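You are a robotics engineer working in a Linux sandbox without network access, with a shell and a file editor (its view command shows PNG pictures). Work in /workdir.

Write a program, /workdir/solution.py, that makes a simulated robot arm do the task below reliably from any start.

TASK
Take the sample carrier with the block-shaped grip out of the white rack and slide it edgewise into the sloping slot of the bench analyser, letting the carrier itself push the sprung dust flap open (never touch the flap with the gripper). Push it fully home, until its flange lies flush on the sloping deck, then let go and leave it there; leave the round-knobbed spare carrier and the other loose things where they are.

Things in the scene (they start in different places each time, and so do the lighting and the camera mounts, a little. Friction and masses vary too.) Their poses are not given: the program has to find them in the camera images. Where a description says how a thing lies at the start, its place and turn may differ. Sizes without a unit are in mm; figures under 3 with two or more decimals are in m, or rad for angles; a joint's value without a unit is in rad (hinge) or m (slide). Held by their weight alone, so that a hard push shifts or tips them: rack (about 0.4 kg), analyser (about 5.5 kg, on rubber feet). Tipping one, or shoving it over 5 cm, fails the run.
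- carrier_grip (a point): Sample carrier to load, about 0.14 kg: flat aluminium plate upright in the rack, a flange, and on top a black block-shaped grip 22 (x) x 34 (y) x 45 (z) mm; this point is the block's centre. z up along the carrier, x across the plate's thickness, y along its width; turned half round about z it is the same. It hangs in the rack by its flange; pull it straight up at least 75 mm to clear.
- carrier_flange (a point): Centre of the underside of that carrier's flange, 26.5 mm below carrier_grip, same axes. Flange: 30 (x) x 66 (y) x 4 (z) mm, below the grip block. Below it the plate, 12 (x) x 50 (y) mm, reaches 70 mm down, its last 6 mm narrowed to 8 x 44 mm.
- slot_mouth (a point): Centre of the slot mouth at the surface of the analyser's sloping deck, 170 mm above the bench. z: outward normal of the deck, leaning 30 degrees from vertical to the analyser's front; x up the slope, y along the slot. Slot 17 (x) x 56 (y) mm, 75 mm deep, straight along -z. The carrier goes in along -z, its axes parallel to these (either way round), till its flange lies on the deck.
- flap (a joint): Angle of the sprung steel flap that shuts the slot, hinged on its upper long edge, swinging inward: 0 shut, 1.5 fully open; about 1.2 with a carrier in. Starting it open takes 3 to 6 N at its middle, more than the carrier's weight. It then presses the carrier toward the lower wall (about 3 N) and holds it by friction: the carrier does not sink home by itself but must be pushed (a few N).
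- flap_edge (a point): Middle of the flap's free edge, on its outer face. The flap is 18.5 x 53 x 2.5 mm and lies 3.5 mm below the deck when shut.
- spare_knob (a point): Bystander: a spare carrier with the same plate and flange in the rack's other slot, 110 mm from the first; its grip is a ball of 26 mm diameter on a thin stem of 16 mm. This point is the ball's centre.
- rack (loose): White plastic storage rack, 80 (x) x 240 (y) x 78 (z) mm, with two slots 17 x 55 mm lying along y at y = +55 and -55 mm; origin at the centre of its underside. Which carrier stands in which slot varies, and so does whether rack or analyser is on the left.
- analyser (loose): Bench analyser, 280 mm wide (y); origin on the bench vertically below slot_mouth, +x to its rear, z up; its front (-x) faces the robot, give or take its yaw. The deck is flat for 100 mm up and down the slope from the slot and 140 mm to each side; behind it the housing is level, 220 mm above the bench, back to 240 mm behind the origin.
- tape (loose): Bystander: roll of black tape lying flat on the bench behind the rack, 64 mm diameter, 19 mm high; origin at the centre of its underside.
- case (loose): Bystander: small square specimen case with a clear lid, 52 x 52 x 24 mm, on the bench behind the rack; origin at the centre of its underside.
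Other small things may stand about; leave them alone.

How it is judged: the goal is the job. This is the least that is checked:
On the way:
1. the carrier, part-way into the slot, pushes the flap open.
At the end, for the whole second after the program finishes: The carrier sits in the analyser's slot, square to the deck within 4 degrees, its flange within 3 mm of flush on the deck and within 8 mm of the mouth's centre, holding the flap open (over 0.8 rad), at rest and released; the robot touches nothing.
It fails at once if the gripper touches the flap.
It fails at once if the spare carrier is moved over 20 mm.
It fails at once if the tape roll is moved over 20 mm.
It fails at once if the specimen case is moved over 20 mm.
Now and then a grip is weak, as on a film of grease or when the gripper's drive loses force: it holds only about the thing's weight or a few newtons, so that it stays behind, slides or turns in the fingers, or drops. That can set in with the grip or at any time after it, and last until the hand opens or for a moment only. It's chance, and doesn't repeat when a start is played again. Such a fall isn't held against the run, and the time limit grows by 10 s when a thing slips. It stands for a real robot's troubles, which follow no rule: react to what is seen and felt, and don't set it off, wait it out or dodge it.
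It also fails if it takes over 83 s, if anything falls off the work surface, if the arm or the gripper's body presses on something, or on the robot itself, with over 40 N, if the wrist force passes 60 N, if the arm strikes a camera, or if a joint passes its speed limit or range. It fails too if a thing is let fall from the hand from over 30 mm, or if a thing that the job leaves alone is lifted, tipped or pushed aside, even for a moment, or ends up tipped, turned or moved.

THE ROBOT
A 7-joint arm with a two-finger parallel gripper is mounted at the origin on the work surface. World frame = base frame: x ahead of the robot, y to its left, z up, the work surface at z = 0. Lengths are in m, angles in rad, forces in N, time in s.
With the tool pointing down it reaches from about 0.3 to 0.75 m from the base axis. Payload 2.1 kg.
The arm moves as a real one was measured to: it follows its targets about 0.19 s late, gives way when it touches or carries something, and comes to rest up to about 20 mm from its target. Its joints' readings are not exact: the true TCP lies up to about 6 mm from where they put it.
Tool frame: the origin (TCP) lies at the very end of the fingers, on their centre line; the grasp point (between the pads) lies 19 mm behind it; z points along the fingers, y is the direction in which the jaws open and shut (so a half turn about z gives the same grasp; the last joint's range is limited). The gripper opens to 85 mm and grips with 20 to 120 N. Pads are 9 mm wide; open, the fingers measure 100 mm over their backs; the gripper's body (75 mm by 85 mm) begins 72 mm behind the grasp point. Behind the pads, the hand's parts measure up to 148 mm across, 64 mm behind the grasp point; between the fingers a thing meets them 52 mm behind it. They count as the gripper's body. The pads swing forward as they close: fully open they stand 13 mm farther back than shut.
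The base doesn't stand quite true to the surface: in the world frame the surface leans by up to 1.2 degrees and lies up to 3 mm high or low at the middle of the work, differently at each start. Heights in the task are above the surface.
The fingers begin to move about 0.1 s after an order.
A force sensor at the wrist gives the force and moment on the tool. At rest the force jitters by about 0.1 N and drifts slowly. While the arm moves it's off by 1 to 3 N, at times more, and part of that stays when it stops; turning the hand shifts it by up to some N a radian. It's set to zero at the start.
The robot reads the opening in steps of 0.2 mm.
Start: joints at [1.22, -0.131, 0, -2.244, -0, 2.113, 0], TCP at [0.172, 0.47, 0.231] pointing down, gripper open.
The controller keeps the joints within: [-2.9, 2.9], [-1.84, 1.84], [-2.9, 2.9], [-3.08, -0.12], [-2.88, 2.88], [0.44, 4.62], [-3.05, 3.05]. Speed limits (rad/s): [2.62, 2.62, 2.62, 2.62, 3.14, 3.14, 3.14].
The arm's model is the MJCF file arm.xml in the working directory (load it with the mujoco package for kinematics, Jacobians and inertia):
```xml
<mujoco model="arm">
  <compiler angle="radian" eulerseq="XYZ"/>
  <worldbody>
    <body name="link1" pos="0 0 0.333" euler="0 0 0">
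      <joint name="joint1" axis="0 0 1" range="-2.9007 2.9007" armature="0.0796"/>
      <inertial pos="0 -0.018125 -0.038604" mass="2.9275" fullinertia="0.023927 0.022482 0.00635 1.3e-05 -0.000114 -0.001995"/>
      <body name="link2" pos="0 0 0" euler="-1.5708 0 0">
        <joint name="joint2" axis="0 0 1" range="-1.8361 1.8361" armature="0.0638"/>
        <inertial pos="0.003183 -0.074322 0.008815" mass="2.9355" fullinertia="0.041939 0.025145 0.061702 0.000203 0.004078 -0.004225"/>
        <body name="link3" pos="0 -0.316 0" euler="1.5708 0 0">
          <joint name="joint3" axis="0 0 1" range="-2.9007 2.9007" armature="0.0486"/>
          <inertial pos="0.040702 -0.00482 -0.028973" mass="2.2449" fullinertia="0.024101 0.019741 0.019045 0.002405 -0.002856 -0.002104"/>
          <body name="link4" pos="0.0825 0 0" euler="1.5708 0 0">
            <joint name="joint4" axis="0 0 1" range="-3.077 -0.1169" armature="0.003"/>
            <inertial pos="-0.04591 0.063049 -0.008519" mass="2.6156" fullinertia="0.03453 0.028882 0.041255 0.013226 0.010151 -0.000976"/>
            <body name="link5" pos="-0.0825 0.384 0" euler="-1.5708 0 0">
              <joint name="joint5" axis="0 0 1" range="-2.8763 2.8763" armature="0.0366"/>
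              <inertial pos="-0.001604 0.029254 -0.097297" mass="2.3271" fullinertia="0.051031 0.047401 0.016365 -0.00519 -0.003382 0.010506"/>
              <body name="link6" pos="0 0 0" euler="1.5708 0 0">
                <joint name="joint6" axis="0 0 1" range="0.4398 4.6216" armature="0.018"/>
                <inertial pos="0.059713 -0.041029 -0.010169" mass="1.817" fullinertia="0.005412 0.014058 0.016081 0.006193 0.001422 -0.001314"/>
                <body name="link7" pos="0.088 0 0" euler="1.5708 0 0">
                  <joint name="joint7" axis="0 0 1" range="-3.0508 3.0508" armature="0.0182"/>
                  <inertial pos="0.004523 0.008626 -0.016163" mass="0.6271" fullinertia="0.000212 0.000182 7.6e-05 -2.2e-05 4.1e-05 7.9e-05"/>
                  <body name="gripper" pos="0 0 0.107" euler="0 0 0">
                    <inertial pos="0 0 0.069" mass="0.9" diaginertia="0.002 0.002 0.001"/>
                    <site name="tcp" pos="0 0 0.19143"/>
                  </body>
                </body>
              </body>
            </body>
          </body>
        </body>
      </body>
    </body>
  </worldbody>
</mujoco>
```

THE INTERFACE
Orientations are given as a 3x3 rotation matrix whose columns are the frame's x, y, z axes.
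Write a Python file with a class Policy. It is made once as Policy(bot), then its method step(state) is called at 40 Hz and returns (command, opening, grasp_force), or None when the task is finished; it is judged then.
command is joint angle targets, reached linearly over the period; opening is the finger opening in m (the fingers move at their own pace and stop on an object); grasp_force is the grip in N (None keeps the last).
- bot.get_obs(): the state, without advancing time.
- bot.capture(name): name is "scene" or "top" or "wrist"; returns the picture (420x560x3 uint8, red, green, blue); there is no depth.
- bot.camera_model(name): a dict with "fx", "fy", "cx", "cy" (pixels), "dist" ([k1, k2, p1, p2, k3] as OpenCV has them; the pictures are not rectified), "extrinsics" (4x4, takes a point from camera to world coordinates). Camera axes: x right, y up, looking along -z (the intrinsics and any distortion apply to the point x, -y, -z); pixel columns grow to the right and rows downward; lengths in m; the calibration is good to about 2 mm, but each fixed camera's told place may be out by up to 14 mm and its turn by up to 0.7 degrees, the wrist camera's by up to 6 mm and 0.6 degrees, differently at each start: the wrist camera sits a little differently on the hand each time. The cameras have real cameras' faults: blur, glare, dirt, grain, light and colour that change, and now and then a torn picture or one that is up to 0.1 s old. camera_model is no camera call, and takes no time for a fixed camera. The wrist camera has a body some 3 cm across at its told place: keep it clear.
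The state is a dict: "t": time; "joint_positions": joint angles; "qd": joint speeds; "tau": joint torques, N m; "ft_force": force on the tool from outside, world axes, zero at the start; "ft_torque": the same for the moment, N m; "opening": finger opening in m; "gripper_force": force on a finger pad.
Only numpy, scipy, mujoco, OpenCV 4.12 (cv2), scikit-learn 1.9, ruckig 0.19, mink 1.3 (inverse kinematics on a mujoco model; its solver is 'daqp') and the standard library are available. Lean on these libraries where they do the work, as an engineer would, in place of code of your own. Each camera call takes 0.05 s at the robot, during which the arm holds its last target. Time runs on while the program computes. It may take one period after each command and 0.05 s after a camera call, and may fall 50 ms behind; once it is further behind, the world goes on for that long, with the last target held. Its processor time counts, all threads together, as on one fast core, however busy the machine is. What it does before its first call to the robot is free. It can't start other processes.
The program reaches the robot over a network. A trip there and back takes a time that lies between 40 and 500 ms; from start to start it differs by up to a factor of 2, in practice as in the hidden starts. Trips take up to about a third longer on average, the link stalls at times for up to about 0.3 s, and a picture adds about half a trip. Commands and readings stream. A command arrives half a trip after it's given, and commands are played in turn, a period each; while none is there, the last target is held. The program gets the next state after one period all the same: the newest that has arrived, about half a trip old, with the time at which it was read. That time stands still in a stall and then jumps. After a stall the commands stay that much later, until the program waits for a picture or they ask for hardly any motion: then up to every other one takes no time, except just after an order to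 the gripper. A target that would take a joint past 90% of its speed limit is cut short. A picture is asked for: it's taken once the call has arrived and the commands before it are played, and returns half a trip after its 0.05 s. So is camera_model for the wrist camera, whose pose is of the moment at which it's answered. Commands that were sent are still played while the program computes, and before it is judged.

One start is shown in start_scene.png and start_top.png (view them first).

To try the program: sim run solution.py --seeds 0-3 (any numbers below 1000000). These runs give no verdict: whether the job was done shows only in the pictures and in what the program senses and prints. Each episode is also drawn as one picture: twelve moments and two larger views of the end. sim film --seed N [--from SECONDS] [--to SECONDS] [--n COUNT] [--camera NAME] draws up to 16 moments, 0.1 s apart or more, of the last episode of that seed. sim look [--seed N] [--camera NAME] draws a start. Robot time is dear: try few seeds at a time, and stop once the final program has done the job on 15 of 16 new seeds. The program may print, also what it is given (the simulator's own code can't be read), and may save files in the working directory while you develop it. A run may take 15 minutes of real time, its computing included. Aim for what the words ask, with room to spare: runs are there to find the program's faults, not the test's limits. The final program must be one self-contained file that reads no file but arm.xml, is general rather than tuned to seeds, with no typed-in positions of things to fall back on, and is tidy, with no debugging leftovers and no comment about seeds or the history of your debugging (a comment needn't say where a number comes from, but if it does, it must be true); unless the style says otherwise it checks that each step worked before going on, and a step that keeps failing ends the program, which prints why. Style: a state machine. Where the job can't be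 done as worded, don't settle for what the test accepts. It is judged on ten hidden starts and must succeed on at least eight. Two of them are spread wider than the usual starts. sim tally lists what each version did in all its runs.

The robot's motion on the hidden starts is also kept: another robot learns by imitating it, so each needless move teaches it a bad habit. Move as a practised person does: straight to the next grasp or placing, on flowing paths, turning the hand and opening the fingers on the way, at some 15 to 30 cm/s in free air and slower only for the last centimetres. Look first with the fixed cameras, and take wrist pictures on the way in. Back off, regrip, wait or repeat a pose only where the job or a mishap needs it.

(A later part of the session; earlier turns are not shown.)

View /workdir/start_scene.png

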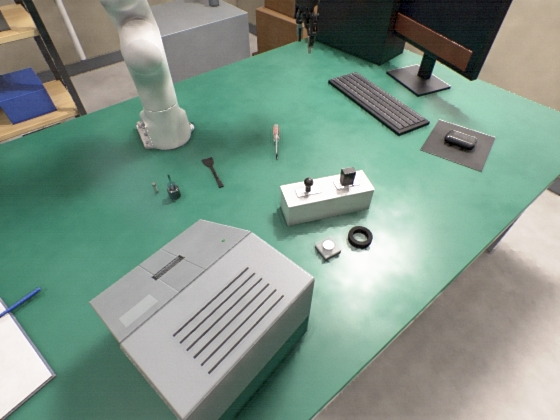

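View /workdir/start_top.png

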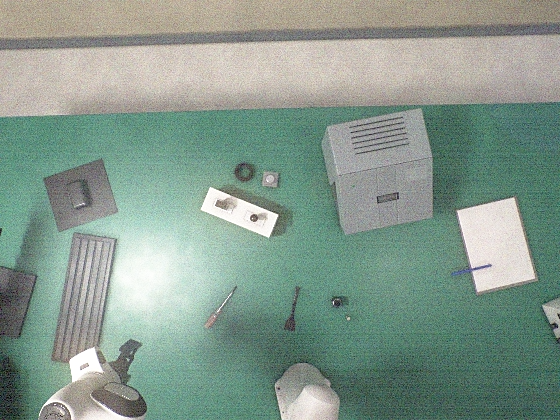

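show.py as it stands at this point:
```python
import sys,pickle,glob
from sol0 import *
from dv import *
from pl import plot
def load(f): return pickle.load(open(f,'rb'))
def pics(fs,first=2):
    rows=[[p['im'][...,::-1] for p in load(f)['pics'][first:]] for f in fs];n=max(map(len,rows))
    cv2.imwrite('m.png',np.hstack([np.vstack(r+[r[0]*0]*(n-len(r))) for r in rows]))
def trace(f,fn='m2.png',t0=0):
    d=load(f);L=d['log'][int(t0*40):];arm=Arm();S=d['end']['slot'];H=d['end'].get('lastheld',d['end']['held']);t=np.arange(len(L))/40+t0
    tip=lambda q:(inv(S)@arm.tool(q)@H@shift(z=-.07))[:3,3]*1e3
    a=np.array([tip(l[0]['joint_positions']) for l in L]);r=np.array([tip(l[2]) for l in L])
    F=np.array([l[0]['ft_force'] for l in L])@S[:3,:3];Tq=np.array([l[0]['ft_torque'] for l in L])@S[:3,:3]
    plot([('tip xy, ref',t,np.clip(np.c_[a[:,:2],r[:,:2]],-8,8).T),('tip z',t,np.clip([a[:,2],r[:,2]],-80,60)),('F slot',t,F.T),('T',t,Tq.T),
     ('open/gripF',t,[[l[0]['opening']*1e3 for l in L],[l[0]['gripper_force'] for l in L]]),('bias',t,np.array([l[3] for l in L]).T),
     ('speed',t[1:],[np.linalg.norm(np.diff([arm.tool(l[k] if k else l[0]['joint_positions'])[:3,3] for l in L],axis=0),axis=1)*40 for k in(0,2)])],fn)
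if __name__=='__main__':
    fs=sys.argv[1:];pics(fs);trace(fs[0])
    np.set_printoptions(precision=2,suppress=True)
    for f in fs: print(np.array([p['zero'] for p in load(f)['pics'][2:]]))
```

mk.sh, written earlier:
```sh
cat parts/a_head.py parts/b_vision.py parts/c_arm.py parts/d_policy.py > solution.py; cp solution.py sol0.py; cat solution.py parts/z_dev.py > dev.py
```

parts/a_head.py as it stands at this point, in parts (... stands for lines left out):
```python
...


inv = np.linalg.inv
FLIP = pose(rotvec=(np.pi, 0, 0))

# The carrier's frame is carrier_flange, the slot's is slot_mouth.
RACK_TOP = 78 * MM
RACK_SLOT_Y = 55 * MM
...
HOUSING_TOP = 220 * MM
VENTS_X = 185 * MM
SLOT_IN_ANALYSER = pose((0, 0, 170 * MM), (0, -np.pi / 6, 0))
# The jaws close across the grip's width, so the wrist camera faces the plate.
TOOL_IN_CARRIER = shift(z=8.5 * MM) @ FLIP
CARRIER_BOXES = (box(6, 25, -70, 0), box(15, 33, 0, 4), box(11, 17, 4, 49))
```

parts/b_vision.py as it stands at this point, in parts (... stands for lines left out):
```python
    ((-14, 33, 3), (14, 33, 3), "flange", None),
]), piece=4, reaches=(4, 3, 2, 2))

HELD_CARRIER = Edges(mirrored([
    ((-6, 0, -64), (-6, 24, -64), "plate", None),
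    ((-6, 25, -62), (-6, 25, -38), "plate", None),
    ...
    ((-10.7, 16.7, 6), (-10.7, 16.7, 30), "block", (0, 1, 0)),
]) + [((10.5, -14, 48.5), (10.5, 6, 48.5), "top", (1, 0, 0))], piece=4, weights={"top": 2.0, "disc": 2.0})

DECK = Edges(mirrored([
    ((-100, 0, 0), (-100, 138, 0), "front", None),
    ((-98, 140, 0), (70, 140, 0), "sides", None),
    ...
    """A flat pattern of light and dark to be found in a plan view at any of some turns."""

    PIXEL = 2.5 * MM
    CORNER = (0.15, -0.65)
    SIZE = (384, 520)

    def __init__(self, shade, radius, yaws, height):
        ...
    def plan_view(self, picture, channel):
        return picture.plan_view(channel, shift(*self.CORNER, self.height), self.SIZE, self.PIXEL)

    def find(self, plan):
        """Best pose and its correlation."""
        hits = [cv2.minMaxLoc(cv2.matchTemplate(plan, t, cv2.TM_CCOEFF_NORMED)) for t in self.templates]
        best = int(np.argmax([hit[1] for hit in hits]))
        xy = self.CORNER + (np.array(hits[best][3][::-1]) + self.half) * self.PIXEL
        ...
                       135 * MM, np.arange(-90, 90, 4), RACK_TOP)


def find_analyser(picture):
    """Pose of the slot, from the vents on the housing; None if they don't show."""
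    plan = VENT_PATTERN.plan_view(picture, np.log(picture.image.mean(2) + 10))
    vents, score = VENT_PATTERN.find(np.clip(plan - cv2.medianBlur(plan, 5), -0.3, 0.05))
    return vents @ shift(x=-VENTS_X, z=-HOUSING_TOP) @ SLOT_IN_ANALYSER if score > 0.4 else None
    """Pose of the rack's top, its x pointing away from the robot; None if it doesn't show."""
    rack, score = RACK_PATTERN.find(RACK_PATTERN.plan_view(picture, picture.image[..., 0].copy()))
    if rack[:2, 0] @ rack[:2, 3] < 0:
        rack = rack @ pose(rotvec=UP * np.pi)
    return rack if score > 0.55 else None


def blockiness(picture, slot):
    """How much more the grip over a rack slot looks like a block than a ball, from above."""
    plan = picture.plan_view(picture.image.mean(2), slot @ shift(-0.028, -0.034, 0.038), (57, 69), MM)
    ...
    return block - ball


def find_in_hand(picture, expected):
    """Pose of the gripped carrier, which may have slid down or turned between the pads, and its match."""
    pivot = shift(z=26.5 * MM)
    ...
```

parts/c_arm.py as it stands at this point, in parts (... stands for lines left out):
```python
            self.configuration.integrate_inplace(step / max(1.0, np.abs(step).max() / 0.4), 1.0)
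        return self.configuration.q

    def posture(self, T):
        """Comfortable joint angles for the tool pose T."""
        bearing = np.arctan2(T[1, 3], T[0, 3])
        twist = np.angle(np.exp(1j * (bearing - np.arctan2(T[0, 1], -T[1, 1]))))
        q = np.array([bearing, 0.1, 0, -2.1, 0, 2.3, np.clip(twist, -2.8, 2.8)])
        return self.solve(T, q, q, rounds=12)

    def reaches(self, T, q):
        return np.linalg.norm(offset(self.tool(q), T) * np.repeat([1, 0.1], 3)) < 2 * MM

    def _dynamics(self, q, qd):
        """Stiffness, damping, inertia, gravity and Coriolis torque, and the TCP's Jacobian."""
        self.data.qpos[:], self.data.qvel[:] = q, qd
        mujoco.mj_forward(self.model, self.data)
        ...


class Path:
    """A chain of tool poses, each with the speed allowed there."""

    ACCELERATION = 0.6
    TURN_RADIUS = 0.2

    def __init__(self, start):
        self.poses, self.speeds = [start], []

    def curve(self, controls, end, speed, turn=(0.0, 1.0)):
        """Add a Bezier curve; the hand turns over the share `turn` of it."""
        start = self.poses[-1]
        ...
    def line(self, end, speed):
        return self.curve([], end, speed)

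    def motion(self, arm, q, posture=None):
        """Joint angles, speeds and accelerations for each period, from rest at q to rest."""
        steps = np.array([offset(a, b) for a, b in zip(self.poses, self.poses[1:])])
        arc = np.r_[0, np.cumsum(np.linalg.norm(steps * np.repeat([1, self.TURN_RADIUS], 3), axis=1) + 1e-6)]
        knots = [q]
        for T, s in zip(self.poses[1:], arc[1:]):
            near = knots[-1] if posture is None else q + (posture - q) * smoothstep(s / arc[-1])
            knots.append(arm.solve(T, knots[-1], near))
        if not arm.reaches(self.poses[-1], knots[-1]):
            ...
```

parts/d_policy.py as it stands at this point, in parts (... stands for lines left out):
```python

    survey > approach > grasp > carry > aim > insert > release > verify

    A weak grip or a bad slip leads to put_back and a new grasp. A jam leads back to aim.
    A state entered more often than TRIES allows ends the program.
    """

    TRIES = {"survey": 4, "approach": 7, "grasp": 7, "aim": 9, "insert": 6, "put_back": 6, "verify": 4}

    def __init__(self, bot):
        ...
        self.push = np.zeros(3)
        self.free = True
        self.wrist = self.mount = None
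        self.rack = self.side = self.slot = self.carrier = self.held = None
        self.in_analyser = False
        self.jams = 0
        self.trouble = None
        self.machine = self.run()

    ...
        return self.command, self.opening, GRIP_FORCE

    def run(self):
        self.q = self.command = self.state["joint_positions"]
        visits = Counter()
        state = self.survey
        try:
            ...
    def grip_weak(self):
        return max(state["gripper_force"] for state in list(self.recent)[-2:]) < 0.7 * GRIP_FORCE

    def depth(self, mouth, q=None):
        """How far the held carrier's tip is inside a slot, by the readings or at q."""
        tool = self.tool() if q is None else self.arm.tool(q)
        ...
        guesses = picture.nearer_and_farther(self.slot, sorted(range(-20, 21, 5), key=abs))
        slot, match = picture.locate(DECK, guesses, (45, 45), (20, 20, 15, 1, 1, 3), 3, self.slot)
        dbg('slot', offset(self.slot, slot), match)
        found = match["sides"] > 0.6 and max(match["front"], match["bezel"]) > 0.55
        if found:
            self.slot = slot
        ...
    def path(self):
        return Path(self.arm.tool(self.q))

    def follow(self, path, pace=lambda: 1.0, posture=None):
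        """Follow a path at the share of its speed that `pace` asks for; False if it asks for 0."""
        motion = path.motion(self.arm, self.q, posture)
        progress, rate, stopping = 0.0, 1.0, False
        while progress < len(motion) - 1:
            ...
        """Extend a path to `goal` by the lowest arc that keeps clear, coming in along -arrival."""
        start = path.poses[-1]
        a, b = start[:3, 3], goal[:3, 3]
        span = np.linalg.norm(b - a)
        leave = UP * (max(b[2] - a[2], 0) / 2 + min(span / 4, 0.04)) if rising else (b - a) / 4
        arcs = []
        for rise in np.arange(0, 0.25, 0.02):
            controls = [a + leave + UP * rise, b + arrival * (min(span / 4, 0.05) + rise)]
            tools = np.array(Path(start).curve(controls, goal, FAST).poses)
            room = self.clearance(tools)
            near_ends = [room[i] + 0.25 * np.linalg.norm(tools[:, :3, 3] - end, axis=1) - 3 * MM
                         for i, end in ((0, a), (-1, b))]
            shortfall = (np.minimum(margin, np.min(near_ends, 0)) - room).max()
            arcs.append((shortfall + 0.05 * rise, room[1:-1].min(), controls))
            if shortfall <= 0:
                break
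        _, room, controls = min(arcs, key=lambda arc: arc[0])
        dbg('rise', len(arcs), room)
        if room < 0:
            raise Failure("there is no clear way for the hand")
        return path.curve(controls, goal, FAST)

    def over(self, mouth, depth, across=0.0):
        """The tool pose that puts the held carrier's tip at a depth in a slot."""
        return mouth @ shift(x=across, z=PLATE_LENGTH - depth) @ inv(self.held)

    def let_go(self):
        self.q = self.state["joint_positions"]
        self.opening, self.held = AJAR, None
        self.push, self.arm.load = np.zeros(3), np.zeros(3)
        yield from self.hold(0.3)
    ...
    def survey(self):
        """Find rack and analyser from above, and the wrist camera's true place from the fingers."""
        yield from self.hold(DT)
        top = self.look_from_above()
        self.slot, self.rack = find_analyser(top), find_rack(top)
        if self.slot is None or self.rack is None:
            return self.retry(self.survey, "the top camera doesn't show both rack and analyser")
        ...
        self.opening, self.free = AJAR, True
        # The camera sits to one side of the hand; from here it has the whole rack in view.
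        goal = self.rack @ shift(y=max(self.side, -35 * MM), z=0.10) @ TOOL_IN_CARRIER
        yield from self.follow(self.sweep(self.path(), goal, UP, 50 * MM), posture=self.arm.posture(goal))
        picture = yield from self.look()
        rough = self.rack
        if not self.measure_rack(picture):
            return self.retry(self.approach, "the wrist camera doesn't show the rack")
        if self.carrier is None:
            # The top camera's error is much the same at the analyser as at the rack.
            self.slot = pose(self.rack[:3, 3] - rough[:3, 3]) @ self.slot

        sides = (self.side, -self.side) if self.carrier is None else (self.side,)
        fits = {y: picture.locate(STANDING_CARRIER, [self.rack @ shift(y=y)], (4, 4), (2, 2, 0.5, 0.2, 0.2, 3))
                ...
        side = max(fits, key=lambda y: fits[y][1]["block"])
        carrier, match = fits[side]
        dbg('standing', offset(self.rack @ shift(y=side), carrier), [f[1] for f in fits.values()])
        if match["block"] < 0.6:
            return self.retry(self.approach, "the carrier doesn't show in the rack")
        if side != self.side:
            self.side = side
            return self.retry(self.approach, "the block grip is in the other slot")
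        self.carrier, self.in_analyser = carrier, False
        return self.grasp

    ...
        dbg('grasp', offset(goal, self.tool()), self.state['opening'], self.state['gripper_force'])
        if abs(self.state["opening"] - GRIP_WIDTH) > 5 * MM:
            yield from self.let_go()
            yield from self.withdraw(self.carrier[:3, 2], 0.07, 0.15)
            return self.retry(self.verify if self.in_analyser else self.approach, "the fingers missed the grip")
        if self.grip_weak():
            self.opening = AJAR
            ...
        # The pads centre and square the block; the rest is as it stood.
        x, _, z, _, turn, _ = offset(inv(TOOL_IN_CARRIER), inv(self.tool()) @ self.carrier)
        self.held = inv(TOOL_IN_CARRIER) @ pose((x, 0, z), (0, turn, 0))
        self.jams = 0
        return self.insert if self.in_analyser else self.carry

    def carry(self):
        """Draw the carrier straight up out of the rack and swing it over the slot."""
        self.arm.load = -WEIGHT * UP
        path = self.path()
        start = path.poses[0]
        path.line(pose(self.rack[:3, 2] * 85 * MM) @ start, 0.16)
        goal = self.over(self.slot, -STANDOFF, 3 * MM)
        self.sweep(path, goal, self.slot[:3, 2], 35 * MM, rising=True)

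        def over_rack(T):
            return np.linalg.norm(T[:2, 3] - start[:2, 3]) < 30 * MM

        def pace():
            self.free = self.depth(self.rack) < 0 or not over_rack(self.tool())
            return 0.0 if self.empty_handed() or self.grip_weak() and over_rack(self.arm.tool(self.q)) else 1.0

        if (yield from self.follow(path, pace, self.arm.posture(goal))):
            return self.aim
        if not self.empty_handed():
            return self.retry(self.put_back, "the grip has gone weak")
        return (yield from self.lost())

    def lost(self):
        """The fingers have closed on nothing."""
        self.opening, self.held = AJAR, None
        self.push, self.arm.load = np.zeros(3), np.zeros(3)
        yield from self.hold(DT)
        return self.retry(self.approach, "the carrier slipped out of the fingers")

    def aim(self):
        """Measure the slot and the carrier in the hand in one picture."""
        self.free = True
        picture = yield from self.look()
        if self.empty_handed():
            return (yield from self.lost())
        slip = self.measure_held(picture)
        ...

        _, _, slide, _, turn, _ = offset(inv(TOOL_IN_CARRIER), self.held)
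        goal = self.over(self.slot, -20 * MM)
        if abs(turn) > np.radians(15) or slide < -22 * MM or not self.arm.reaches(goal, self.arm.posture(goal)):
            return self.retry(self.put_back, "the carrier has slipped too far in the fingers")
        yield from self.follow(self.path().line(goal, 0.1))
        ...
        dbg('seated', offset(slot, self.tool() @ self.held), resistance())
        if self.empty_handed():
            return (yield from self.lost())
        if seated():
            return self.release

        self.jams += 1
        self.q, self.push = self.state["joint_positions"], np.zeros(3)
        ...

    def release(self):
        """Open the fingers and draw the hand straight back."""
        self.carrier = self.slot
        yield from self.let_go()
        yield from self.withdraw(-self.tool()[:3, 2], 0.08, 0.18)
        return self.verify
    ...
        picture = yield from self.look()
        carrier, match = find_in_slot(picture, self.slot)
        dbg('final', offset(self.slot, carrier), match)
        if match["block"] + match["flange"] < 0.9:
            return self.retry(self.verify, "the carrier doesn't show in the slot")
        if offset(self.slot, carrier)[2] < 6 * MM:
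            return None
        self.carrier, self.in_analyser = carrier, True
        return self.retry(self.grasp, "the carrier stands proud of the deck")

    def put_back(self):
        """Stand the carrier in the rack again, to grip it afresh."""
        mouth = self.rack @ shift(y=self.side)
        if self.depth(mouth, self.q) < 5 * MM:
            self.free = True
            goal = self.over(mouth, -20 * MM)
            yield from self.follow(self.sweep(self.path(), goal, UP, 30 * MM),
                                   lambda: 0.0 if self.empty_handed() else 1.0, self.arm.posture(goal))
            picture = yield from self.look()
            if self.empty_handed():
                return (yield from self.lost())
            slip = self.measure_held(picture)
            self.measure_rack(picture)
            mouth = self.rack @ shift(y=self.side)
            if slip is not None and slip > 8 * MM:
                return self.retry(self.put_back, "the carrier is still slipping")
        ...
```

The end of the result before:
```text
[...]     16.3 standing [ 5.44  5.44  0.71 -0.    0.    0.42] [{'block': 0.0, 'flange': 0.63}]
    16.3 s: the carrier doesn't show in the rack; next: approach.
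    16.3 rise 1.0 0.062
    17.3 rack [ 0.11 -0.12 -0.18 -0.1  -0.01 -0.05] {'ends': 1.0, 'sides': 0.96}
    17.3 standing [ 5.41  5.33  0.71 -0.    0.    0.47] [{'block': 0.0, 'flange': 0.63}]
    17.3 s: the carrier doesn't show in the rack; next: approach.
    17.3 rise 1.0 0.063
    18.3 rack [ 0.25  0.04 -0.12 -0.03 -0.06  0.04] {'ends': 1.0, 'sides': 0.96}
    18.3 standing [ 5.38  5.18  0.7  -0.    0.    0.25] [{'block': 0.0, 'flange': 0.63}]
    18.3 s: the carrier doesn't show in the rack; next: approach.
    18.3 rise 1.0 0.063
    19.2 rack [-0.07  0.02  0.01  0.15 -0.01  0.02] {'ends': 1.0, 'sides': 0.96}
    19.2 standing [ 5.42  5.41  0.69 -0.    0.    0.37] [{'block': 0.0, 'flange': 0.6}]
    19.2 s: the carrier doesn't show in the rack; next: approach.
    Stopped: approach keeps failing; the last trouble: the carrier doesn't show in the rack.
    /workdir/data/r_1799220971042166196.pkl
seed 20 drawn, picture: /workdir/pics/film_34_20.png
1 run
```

View /workdir/pics/film_34_20.png

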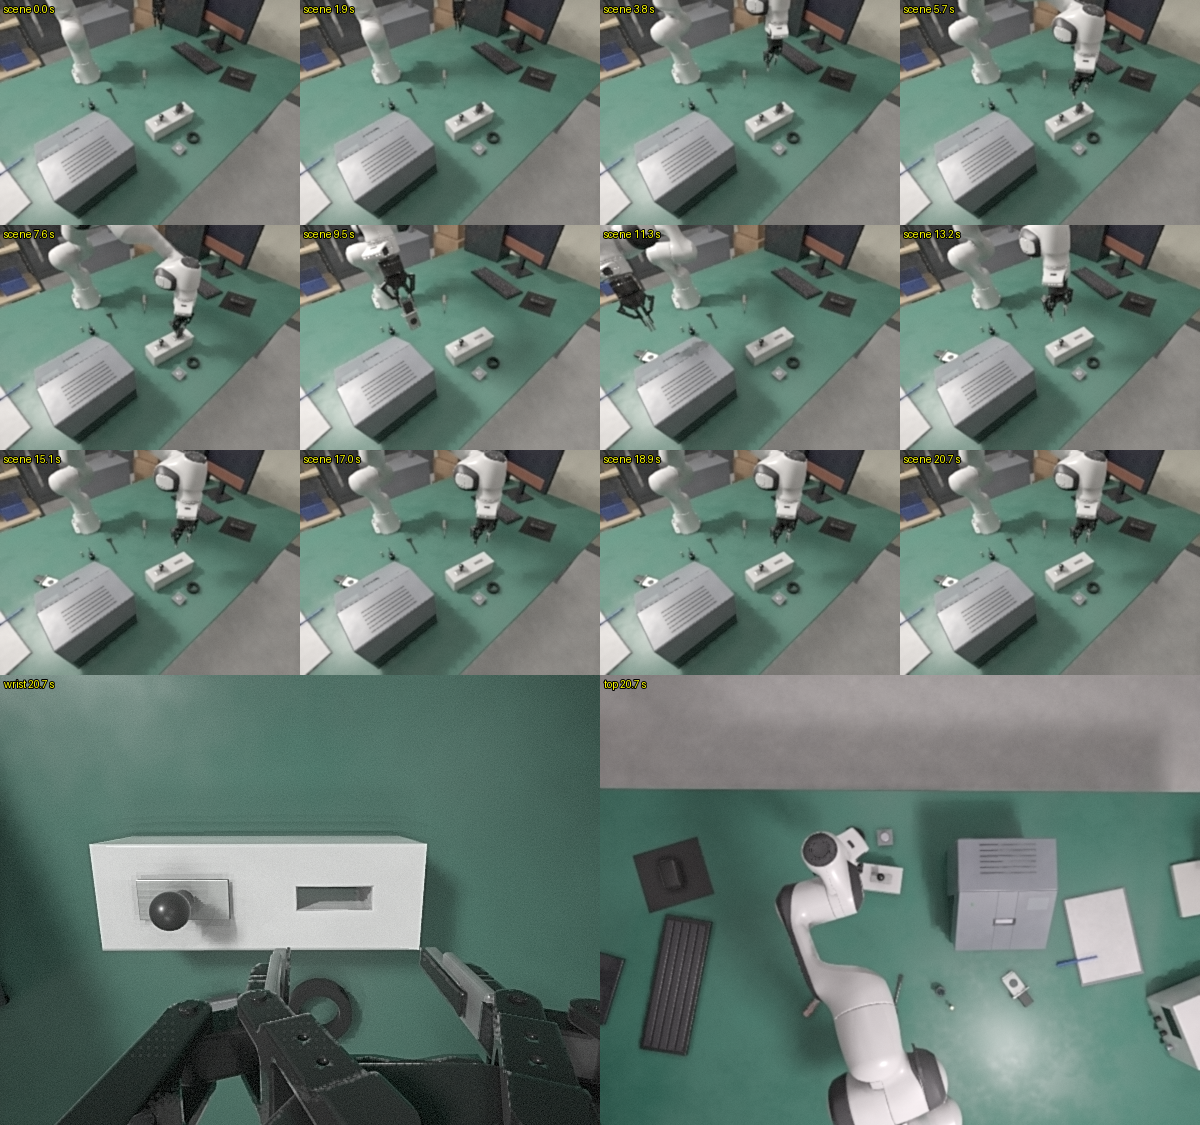

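```bash
cd /workdir; python - <<'E'
def rep(a,b):
    global s
    assert s.count(a)==1,(s.count(a),a)
    s=s.replace(a,b)
s=open('parts/a_head.py').read()
rep("FLIP = pose(rotvec=(np.pi, 0, 0))\n","FLIP = pose(rotvec=(np.pi, 0, 0))\nHALF_TURN = pose(rotvec=(0, 0, np.pi))\n")
rep('''# The jaws close across the grip's width, so the wrist camera faces the plate.
TOOL_IN_CARRIER = shift(z=8.5 * MM) @ FLIP
''','')
s=s.rstrip()+'''
GRIP_CENTRE = shift(z=26.5 * MM)
# A fallen carrier rests on its flange's edge and its plate's end, its -x face up.
LYING = shift(z=14.9 * MM) @ pose(rotvec=(0, np.radians(82), 0))

# Tool poses in the carrier's frame. The jaws close across the block's width, so that the
# wrist camera faces the plate: from the top as a rule, at a slant for a fallen carrier.
TOP_GRIP = shift(z=8.5 * MM) @ FLIP
SLANTED_GRIPS = [GRIP_CENTRE @ pose(rotvec=(0, -np.radians(slant), 0)) @ shift(z=-12 * MM) @ FLIP
                 for slant in (55, 65, 45)]

'''
open('parts/a_head.py','w').write(s)

s=open('parts/b_vision.py').read()
rep("DECK = Edges",'''CARRIER_FACE = Edges(mirrored([
    ((-4, 0, -70), (-4, 21, -70), "plate", None),
    ((-6, 25, -62), (-6, 25, -12), "plate", None),
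    *disc_rim(0, 12),
    ((-15, 33, 0), (-15, 33, 4), "flange", None),
    ((-15, 0, 0), (-15, 32, 0), "flange", None),
    ((-10.7, 16.7, 8), (-10.7, 16.7, 47), "block", None),
    ((-10.7, 0, 48.7), (-10.7, 15, 48.7), "block", None),
]), piece=5, reaches=(4, 3, 2, 2), weights={"disc": 1.5})

DECK = Edges''')
rep('''

def find_analyser''','''
FALLEN_PATTERN = Pattern(lambda x, y: 1.0 * ((-70 < x) & (x < 49) & (abs(y) < np.where(x < 4, 26, 18))),
                         90 * MM, np.arange(0, 360, 15), 12 * MM)


def find_analyser''')
s=s.replace("RACK_TOP)\n\nFALLEN","RACK_TOP)\nFALLEN")
rep("rack @ pose(rotvec=UP * np.pi)","rack @ HALF_TURN")
rep("def blockiness",'''def find_fallen(before, after, rack):
    """Where on the bench, away from the rack, a carrier has appeared; None if nowhere."""
    change = np.log(after.image + 20) - np.log(before.image + 20)
    change = np.linalg.norm(cv2.GaussianBlur(change - np.median(change, (0, 1)), (0, 0), 1), axis=2)
    cv2.fillConvexPoly(change, cv2.convexHull(after.project(apply(rack, box(35, 110, 0, 50))).astype(np.int32)), 0)
    plan = FALLEN_PATTERN.plan_view(after, np.minimum(change, 0.4).astype(np.float32))
    place, score = FALLEN_PATTERN.find(plan, cv2.TM_CCOEFF)
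    dbg('fallen', score)
    return place if score > 60 else None


def find_lying(picture, guesses, reach):
    """Pose of a carrier that lies on the bench, and its match."""
    carrier, match = picture.locate(CARRIER_FACE, guesses, (reach, reach), (3, 10, 10, 6, 1, 1), 4)
    return carrier, np.mean([match["plate"], match["disc"], match["block"]])


def blockiness''')
rep('''    def find(self, plan):
        """Best pose and its correlation."""
        hits = [cv2.minMaxLoc(cv2.matchTemplate(plan, t, cv2.TM_CCOEFF_NORMED))''','''    def find(self, plan, method=cv2.TM_CCOEFF_NORMED):
        """Best pose and its score."""
        hits = [cv2.minMaxLoc(cv2.matchTemplate(plan, t, method))''')
rep("CORNER = (0.15, -0.65)\n    SIZE = (384, 520)","CORNER = (0.1, -0.65)\n    SIZE = (400, 520)")
a=s.index("def find_in_hand")
s=s[:a]+'''def find_in_hand(picture, expected, edges):
    """Pose of the gripped carrier, which may have slid down or turned between the pads, and its match."""
    guesses = [expected @ GRIP_CENTRE @ pose(rotvec=(0, np.radians(turn), 0)) @ shift(z=-slide * MM) @ inv(GRIP_CENTRE)
               for turn in sorted(range(-6, 35, 2), key=abs) for slide in (0, -3, *range(3, 31, 3))]
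    starts = picture.search(edges, [expected], (2, 3)) + picture.search(edges, guesses, (2, 10), 4)
    fits = [picture.fit(edges, T, (3, 0.7, 3, 0.3, 3, 0.3)) for T in starts]
    scores = [np.mean([*match.values(), match["disc"]]) for _, match in fits]
    # Another pose must match clearly better to be believed over the expected one.
    best = np.argmax(scores + 0.08 * (np.arange(len(fits)) == 0))
    return fits[best][0], scores[best]


def find_in_slot(picture, slot):
    """Pose of a carrier that stands in the analyser, against the slot's lower wall, and its match."""
    home, edges = slot @ shift(x=-2.5 * MM), STANDING_CARRIER
    if offset(slot, picture.pose)[0] > 0:
        home, edges = home @ HALF_TURN, CARRIER_FROM_BEHIND
    guesses = [home @ shift(z=height * MM) for height in range(0, 61, 4)]
    carrier, match = picture.locate(edges, guesses, (4, 2), (0.2, 3, 30, 0.3, 0.3, 2), 3, home)
    return carrier, np.mean(list(match.values()))

'''
rep("HELD_CARRIER = ",'''CARRIER_FROM_BEHIND = Edges(mirrored([
    ((10.6, 0, 48.6), (10.6, 15, 48.6), "block", None),
    ((-10.7, 16.7, 8), (-10.7, 16.7, 47), "block", None),
    ((-15, 0, 4), (-15, 32, 4), "flange", None),
    ((-14, 33, 4), (14, 33, 4), "flange", None),
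]), piece=4, reaches=(4, 3, 2, 2))

HELD_CARRIER = ''')
open('parts/b_vision.py','w').write(s)

s=open('parts/c_arm.py').read()
a=s.index("    def curve(");b=s.index("    def line(")
s=s[:a]+'''    def curve(self, controls, end, speed, attitude=None):
        """Add a Bezier curve. The hand turns the short way, unless `attitude` maps 0..1 to poses."""
        start = self.poses[-1]
        points = bezier([start[:3, 3], *controls, end[:3, 3]], 100)
        arc = np.r_[0, np.cumsum(np.linalg.norm(np.diff(points, axis=0), axis=1) + 1e-9)]
        rotvec = offset(start, end)[3:]
        count = int(np.clip((arc[-1] + 0.1 * np.linalg.norm(rotvec)) / 0.012, 5, 40))
        for u in np.linspace(0, 1, count + 1)[1:]:
            T = attitude(smoothstep(u)) if attitude else start @ pose(rotvec=rotvec * smoothstep(u))
            T[:3, 3] = [np.interp(u * arc[-1], arc, axis) for axis in points.T]
            self.poses.append(T)
            self.speeds.append(speed)
        return self

'''+s[b:]
a=s.index("    def posture(");b=s.index("    def reaches(")
s=s[:a]+'''    def posture(self, T):
        """Comfortable joint angles for the tool pose T; None if it is out of reach."""
        bearing = np.arctan2(T[1, 3], T[0, 3])
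        twist = np.angle(np.exp(1j * (bearing - np.arctan2(T[0, 1], -T[1, 1]))))
        for last in (twist, twist - 2 * np.pi * np.sign(twist)):
            q = np.array([bearing, 0.1, 0, -2.1, 0, 2.3, np.clip(last, -2.6, 2.6)])
            q = self.solve(T, q, q, rounds=15)
            if self.reaches(T, q):
                return q
        return None

'''+s[b:]
rep('''    def __init__(self, start):
        self.poses, self.speeds = [start], []''','''    def __init__(self, start):
        self.poses, self.speeds = [start], []
        self.posture = None''')
rep("def motion(self, arm, q, posture=None):","def motion(self, arm, q):")
rep("near = knots[-1] if posture is None else q + (posture - q) *","near = knots[-1] if self.posture is None else q + (self.posture - q) *")
rep('''"""A chain of tool poses, each with the speed allowed there."""''','''"""A chain of tool poses, each with the speed allowed there, and perhaps a posture to end in."""''')
open('parts/c_arm.py','w').write(s)

s=open('parts/d_policy.py').read()
s=s.replace("TOOL_IN_CARRIER","TOP_GRIP")
rep('''    A weak grip or a bad slip leads to put_back and a new grasp. A jam leads back to aim.
''','''    A jam leads back to aim. A weak grip or a bad slip leads to put_back and a new grasp.
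    A carrier that has fallen on the bench is fetched by search > pick_up > grasp.
''')
rep('''"put_back": 6, "verify": 4}''','''"verify": 3,
             "put_back": 6, "search": 3}''')
rep('''        self.rack = self.side = self.slot = self.carrier = self.held = None
        self.in_analyser = False
''','''        self.start = self.first_look = self.top_error = None
        self.rack = self.side = self.slot = None
        self.carrier = self.place = None
        self.grip, self.held = TOP_GRIP, None
''')
rep('''        self.q = self.command = self.state["joint_positions"]
''','''        self.q = self.command = self.start = self.state["joint_positions"]
''')
rep("    def depth(self",'''    def slanted(self):
        return self.grip is not TOP_GRIP

    def depth(self''')
rep('''found = match["sides"] > 0.6 and max(match["front"], match["bezel"]) > 0.55''','''found = min(match["sides"], match["front"]) > 0.6 or match["bezel"] > 0.7 and match["sides"] > 0.4''')
rep("find_in_hand(picture, expected)","find_in_hand(picture, expected, CARRIER_FACE if self.slanted() else HELD_CARRIER)")
rep("pace=lambda: 1.0, posture=None):","pace=lambda: 1.0):")
rep("path.motion(self.arm, self.q, posture)","path.motion(self.arm, self.q)")
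rep('''        span = np.linalg.norm(b - a)
''','''        span = np.linalg.norm(b - a)
        path.posture = self.arm.posture(goal)
        if path.posture is None:
            raise Failure("a pose is out of the arm's reach")
        attitude = None
        if abs(path.posture[6] - self.q[6]) > 2:
            # On a long turn the short way round may run into the last joint's limit.
            first = self.arm.solve(start, self.q, self.q)

            def attitude(u):
                return self.arm.tool(first + (path.posture - first) * u)
''')
rep("Path(start).curve(controls, goal, FAST).poses","Path(start).curve(controls, goal, FAST, attitude).poses")
rep("return path.curve(controls, goal, FAST)","return path.curve(controls, goal, FAST, attitude)")
rep('''        """The tool pose that puts the held carrier's tip at a depth in a slot."""
        return mouth @ shift(x=across, z=PLATE_LENGTH - depth) @ inv(self.held)''','''        """The tool pose that puts the held carrier's tip at a depth in a slot.

        With a slanted grip the carrier goes in the other way round, which keeps the hand upright.
        """
        carrier = mouth @ shift(x=across, z=PLATE_LENGTH - depth)
        return (carrier @ HALF_TURN if self.slanted() else carrier) @ inv(self.held)''')
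rep("        top = self.look_from_above()\n","        top = self.first_look = self.look_from_above()\n")
rep("UP, 50 * MM), posture=self.arm.posture(goal))","UP, 50 * MM))")
rep('''        if self.carrier is None:
            # The top camera's error is much the same at the analyser as at the rack.
            self.slot = pose(self.rack[:3, 3] - rough[:3, 3]) @ self.slot
''','''        if self.top_error is None:
            # The top camera's error is much the same everywhere on the bench.
            self.top_error = pose(rough[:3, 3] - self.rack[:3, 3])
            self.slot = inv(self.top_error) @ self.slot
''')
rep('''        if match["block"] < 0.6:
            return self.retry(self.approach, "the carrier doesn't show in the rack")''','''        if match["block"] < 0.5:
            return self.retry(self.approach if self.carrier is None else self.search,
                              "the carrier doesn't show in the rack")''')
rep("self.carrier, self.in_analyser = carrier, False",'self.carrier, self.place, self.grip = carrier, "rack", TOP_GRIP')
rep("        goal = self.carrier @ TOP_GRIP\n","        goal = self.carrier @ self.grip\n")
rep('''            yield from self.withdraw(self.carrier[:3, 2], 0.07, 0.15)
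            return self.retry(self.verify if self.in_analyser else self.approach, "the fingers missed the grip")''','''            yield from self.withdraw(-goal[:3, 2], 0.07, 0.15)
            again = {"rack": self.approach, "analyser": self.verify, "bench": self.pick_up}[self.place]
            return self.retry(again, "the fingers missed the grip")''')
rep('''offset(inv(TOP_GRIP), inv(self.tool()) @ self.carrier)
        self.held = inv(TOP_GRIP) @''','''offset(inv(self.grip), inv(self.tool()) @ self.carrier)
        self.held = inv(self.grip) @''')
rep("self.insert if self.in_analyser else",'self.insert if self.place == "analyser" else')
a=s.index("    def carry(");b=s.index("    def aim(")
s=s[:a]+'''    def carry(self):
        """Draw the carrier straight out of the rack, or off the bench, and swing it over the slot."""
        self.arm.load = -WEIGHT * UP
        path = self.path()
        start = path.poses[0]
        path.line(pose((-start if self.slanted() else self.rack)[:3, 2] * 85 * MM) @ start, 0.16)
        self.sweep(path, self.over(self.slot, -STANDOFF, 3 * MM), self.slot[:3, 2], 35 * MM, rising=True)

        def pace():
            self.free = np.linalg.norm(self.tool()[:3, 3] - start[:3, 3]) > PLATE_LENGTH
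            stop = self.empty_handed() or self.grip_weak() and self.over_rack(self.arm.tool(self.q), 30 * MM)
            return 0.0 if stop else 1.0

        if (yield from self.follow(path, pace)):
            return self.aim
        return self.lost if self.empty_handed() else self.retry(self.put_back, "the grip has gone weak")

    def lost(self):
        """The fingers have closed on nothing: look where the carrier is likely to be."""
        tool = self.tool()
        in_slot = np.linalg.norm(offset(self.slot, tool)[:2]) < 20 * MM and self.depth(self.slot) > -35 * MM
        self.opening, self.held = AJAR, None
        self.push, self.arm.load = np.zeros(3), np.zeros(3)
        if in_slot:
            yield from self.withdraw(self.slot[:3, 2], 0.05, 0.15)
        again = self.verify if in_slot else self.approach if self.over_rack(tool, 50 * MM) else self.search
        return self.retry(again, "the carrier slipped out of the fingers")

'''+s[b:]
s=s.replace("return (yield from self.lost())","return self.lost")
rep("    def depth(self",'''    def over_rack(self, tool, radius):
        return not self.slanted() and np.linalg.norm(offset(self.rack @ shift(y=self.side), tool)[:2]) < radius

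    def depth(self''')
rep('''        _, _, slide, _, turn, _ = offset(inv(TOP_GRIP), self.held)
''','''        _, _, slide, _, turn, _ = offset(inv(self.grip), self.held)
''')
rep("not self.arm.reaches(goal, self.arm.posture(goal)):","self.arm.posture(self.over(self.slot, PLATE_LENGTH)) is None:")
rep('''        self.carrier = self.slot
''','')
rep('''        if match["block"] + match["flange"] < 0.9:
            return self.retry(self.verify, "the carrier doesn't show in the slot")''','''        if match < 0.45:
            return self.retry(self.verify if self.seated else self.search, "the carrier doesn't show in the slot")''')
rep('''        if offset(self.slot, carrier)[2] < 6 * MM:
            return None
        self.carrier, self.in_analyser = carrier, True''','''        if self.seated and offset(self.slot, carrier)[2] < 6 * MM:
            return None
        self.carrier, self.place = carrier, "analyser"''')
rep("        self.jams = 0\n        self.trouble","        self.jams, self.seated = 0, False\n        self.trouble")
rep("        self.jams = 0\n        return","        self.jams, self.seated = 0, False\n        return")
rep("        if seated():\n            return self.release","        if seated():\n            self.seated = True\n            return self.release")
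rep('''        mouth = self.rack @ shift(y=self.side)
        if self.depth(mouth, self.q) < 5 * MM:''','''        if self.slanted():
            raise Failure(f"{self.trouble}, and a slanted grip can't stand it in the rack")
        mouth = self.rack @ shift(y=self.side)
        if not self.over_rack(self.tool(), 15 * MM) or self.depth(mouth, self.q) < 5 * MM:''')
rep("else 1.0, self.arm.posture(goal))","else 1.0)")
s+='''
    def search(self):
        """Clear the top camera's view, find the fallen carrier and look at it from above."""
        self.free = True
        yield from self.follow(self.sweep(self.path(), self.arm.tool(self.start), UP, 50 * MM, rising=True))
        place = find_fallen(self.first_look, self.look_from_above(), self.top_error @ self.rack)
        if place is None:
            return self.retry(self.search, "the carrier doesn't show on the bench")
        place = inv(self.top_error) @ place @ shift(z=-FALLEN_PATTERN.height)
        x, y = place[:2, 3] * max(1.0, 0.34 / np.linalg.norm(place[:2, 3]))
        goal = pose((x, y, HOUSING_TOP + 0.04), UP * np.arctan2(y, x)) @ FLIP
        yield from self.follow(self.sweep(self.path(), goal, UP, 50 * MM))
        picture = yield from self.look()
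        self.hide_hand(picture)
        guesses = [place @ pose(rotvec=UP * np.radians(end + turn)) @ LYING for end in (0, 180) for turn in range(-20, 21, 5)]
        carrier, match = find_lying(picture, guesses, 40)
        dbg('lying', offset(place @ LYING, carrier), match)
        if match < 0.55:
            return self.retry(self.search, "the fallen carrier doesn't show lying flat")
        self.carrier, self.place = carrier, "bench"
        return self.pick_up

    def pick_up(self):
        """Choose a slanted grip that has room and can reach the slot, and measure again from there."""
        for self.grip in SLANTED_GRIPS:
            goal = self.carrier @ self.grip @ shift(z=-60 * MM)
            way = [goal, self.carrier @ self.grip]
            ends = [self.slot @ shift(z=z) @ HALF_TURN @ self.grip for z in (0, PLATE_LENGTH + STANDOFF)]
            dbg('slant', self.clearance(way).min(), [self.arm.posture(T) is not None for T in way + ends])
            if self.clearance(way).min() > 8 * MM and all(self.arm.posture(T) is not None for T in way + ends):
                break
        else:
            raise Failure("the fallen carrier lies where the hand can't get at it")
        self.free = True
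        yield from self.follow(self.sweep(self.path(), goal, -goal[:3, 2], 30 * MM))
        picture = yield from self.look()
        self.hide_hand(picture)
        carrier, match = find_lying(picture, picture.nearer_and_farther(self.carrier, (0, -4, 4, -8, 8)), 20)
        dbg('lying', offset(self.carrier, carrier), match)
        if match < 0.55:
            return self.retry(self.search, "the fallen carrier doesn't show from close by")
        self.carrier = carrier
        return self.grasp
'''
open('parts/d_policy.py','w').write(s)
E
sh mk.sh; (cat dev.py; echo DROP_AT=0.15; cat parts/z_drop.py) > dev2.py; sim run dev2.py --seeds 20 | cut -c1-150
```

```text
seed 20: ran (37.41 s, 0.69 s of it while the program computed)
  peaks (forces smoothed over 0.04 s; joint_speed as a share of its limit): {'wrist_N': 6.77, 'joint_speed': 0.46}
  printed:
    0.8 fingers [-0.05 -1.09 -0.7  -0.09 -0.01 -0.11] {'finger': 0.96}
    0.8 rise 1.0 0.073
    5.0 rack [ 7.76  6.48  5.38 -0.42 -1.16 -1.16] {'ends': 1.0, 'sides': 0.98}
    5.0 standing [-0.68  0.66 -0.05 -0.01  0.03 -0.19] [{'block': 1.0, 'flange': 0.83}, {'block': 0.25, 'flange': 0.97}]
    7.0 grasp [ 1.22  0.18 -1.35  0.03  0.18 -0.01] 0.032 80.206
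    7.0 rise 3.0 0.028
    10.9 s: the carrier slipped out of the fingers; next: search.
    10.9 rise 1.0 0.139
    14.8 fallen 202.064
    14.8 rise 1.0 0.183
    20.1 lying [ 3.57 -7.62 -1.73  1.87 -0.16 -0.1 ] 0.894
    20.1 slant 0.123 [1.0, 1.0, 1.0, 1.0]
    20.1 rise 1.0 0.116
    22.8 lying [-0.28 -5.6  -2.52  0.14 -0.41  0.22] 0.985
    24.6 grasp [-0.21 -0.25 -0.11  0.07 -0.03  0.  ] 0.032 65.255
    24.6 rise 1.0 0.054
    28.2 held [ 4.48 -0.25 -0.08 -0.03 -4.26 -0.03] 0.898
    28.2 slot [-3.82 -3.43  3.88 -0.95 -0.32  1.27] {'bezel': 1.0, 'front': 0.96, 'sides': 0.64}
    29.1 s: the carrier has slipped in the fingers; next: aim.
    29.6 held [ 0.35  0.07 -0.12 -0.04  0.07  0.  ] 0.899
    29.6 slot [ 0.86  0.64  0.87 -0.05 -0.05 -0.03] {'bezel': 1.0, 'front': 0.96, 'sides': 0.71}
    33.9 seated [ -1.84   0.68  -1.88  -0.32  -0.04 179.88] 6.624
    35.9 final [  -2.48   -0.01   -1.48   -0.05   -0.23 -179.97] 1.0
    Done: the carrier is home in the analyser.
    /workdir/data/r_1799221127117421753.pkl
seed 20 drawn, picture: /workdir/pics/film_35_20.png
1 run
```

View /workdir/pics/film_35_20.png

```bash
cd /workdir; cat > t12.py <<'E'
from show import *
d=load(sys.argv[1]);P=d['pics']+[d['end']];out=[];arm=Arm()
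for i in range(4,len(P)-1):
    p,n=P[i],P[i+1];pic=Picture(p['im'],p['model'],p['pose']);it=[]
    it.append((CARRIER_FACE,arm.tool(p['st']['joint_positions'])@n['held'] if p['held'] is not None and n['held'] is not None else n['carrier']))
    if p['held'] is not None: it.append((DECK,n['slot']))
    out.append(draw(pic,it,None,1,.8))
sheet(out,3)
E
python t12.py data/r_1799221127117421753.pkl
```

View /workdir/m.png

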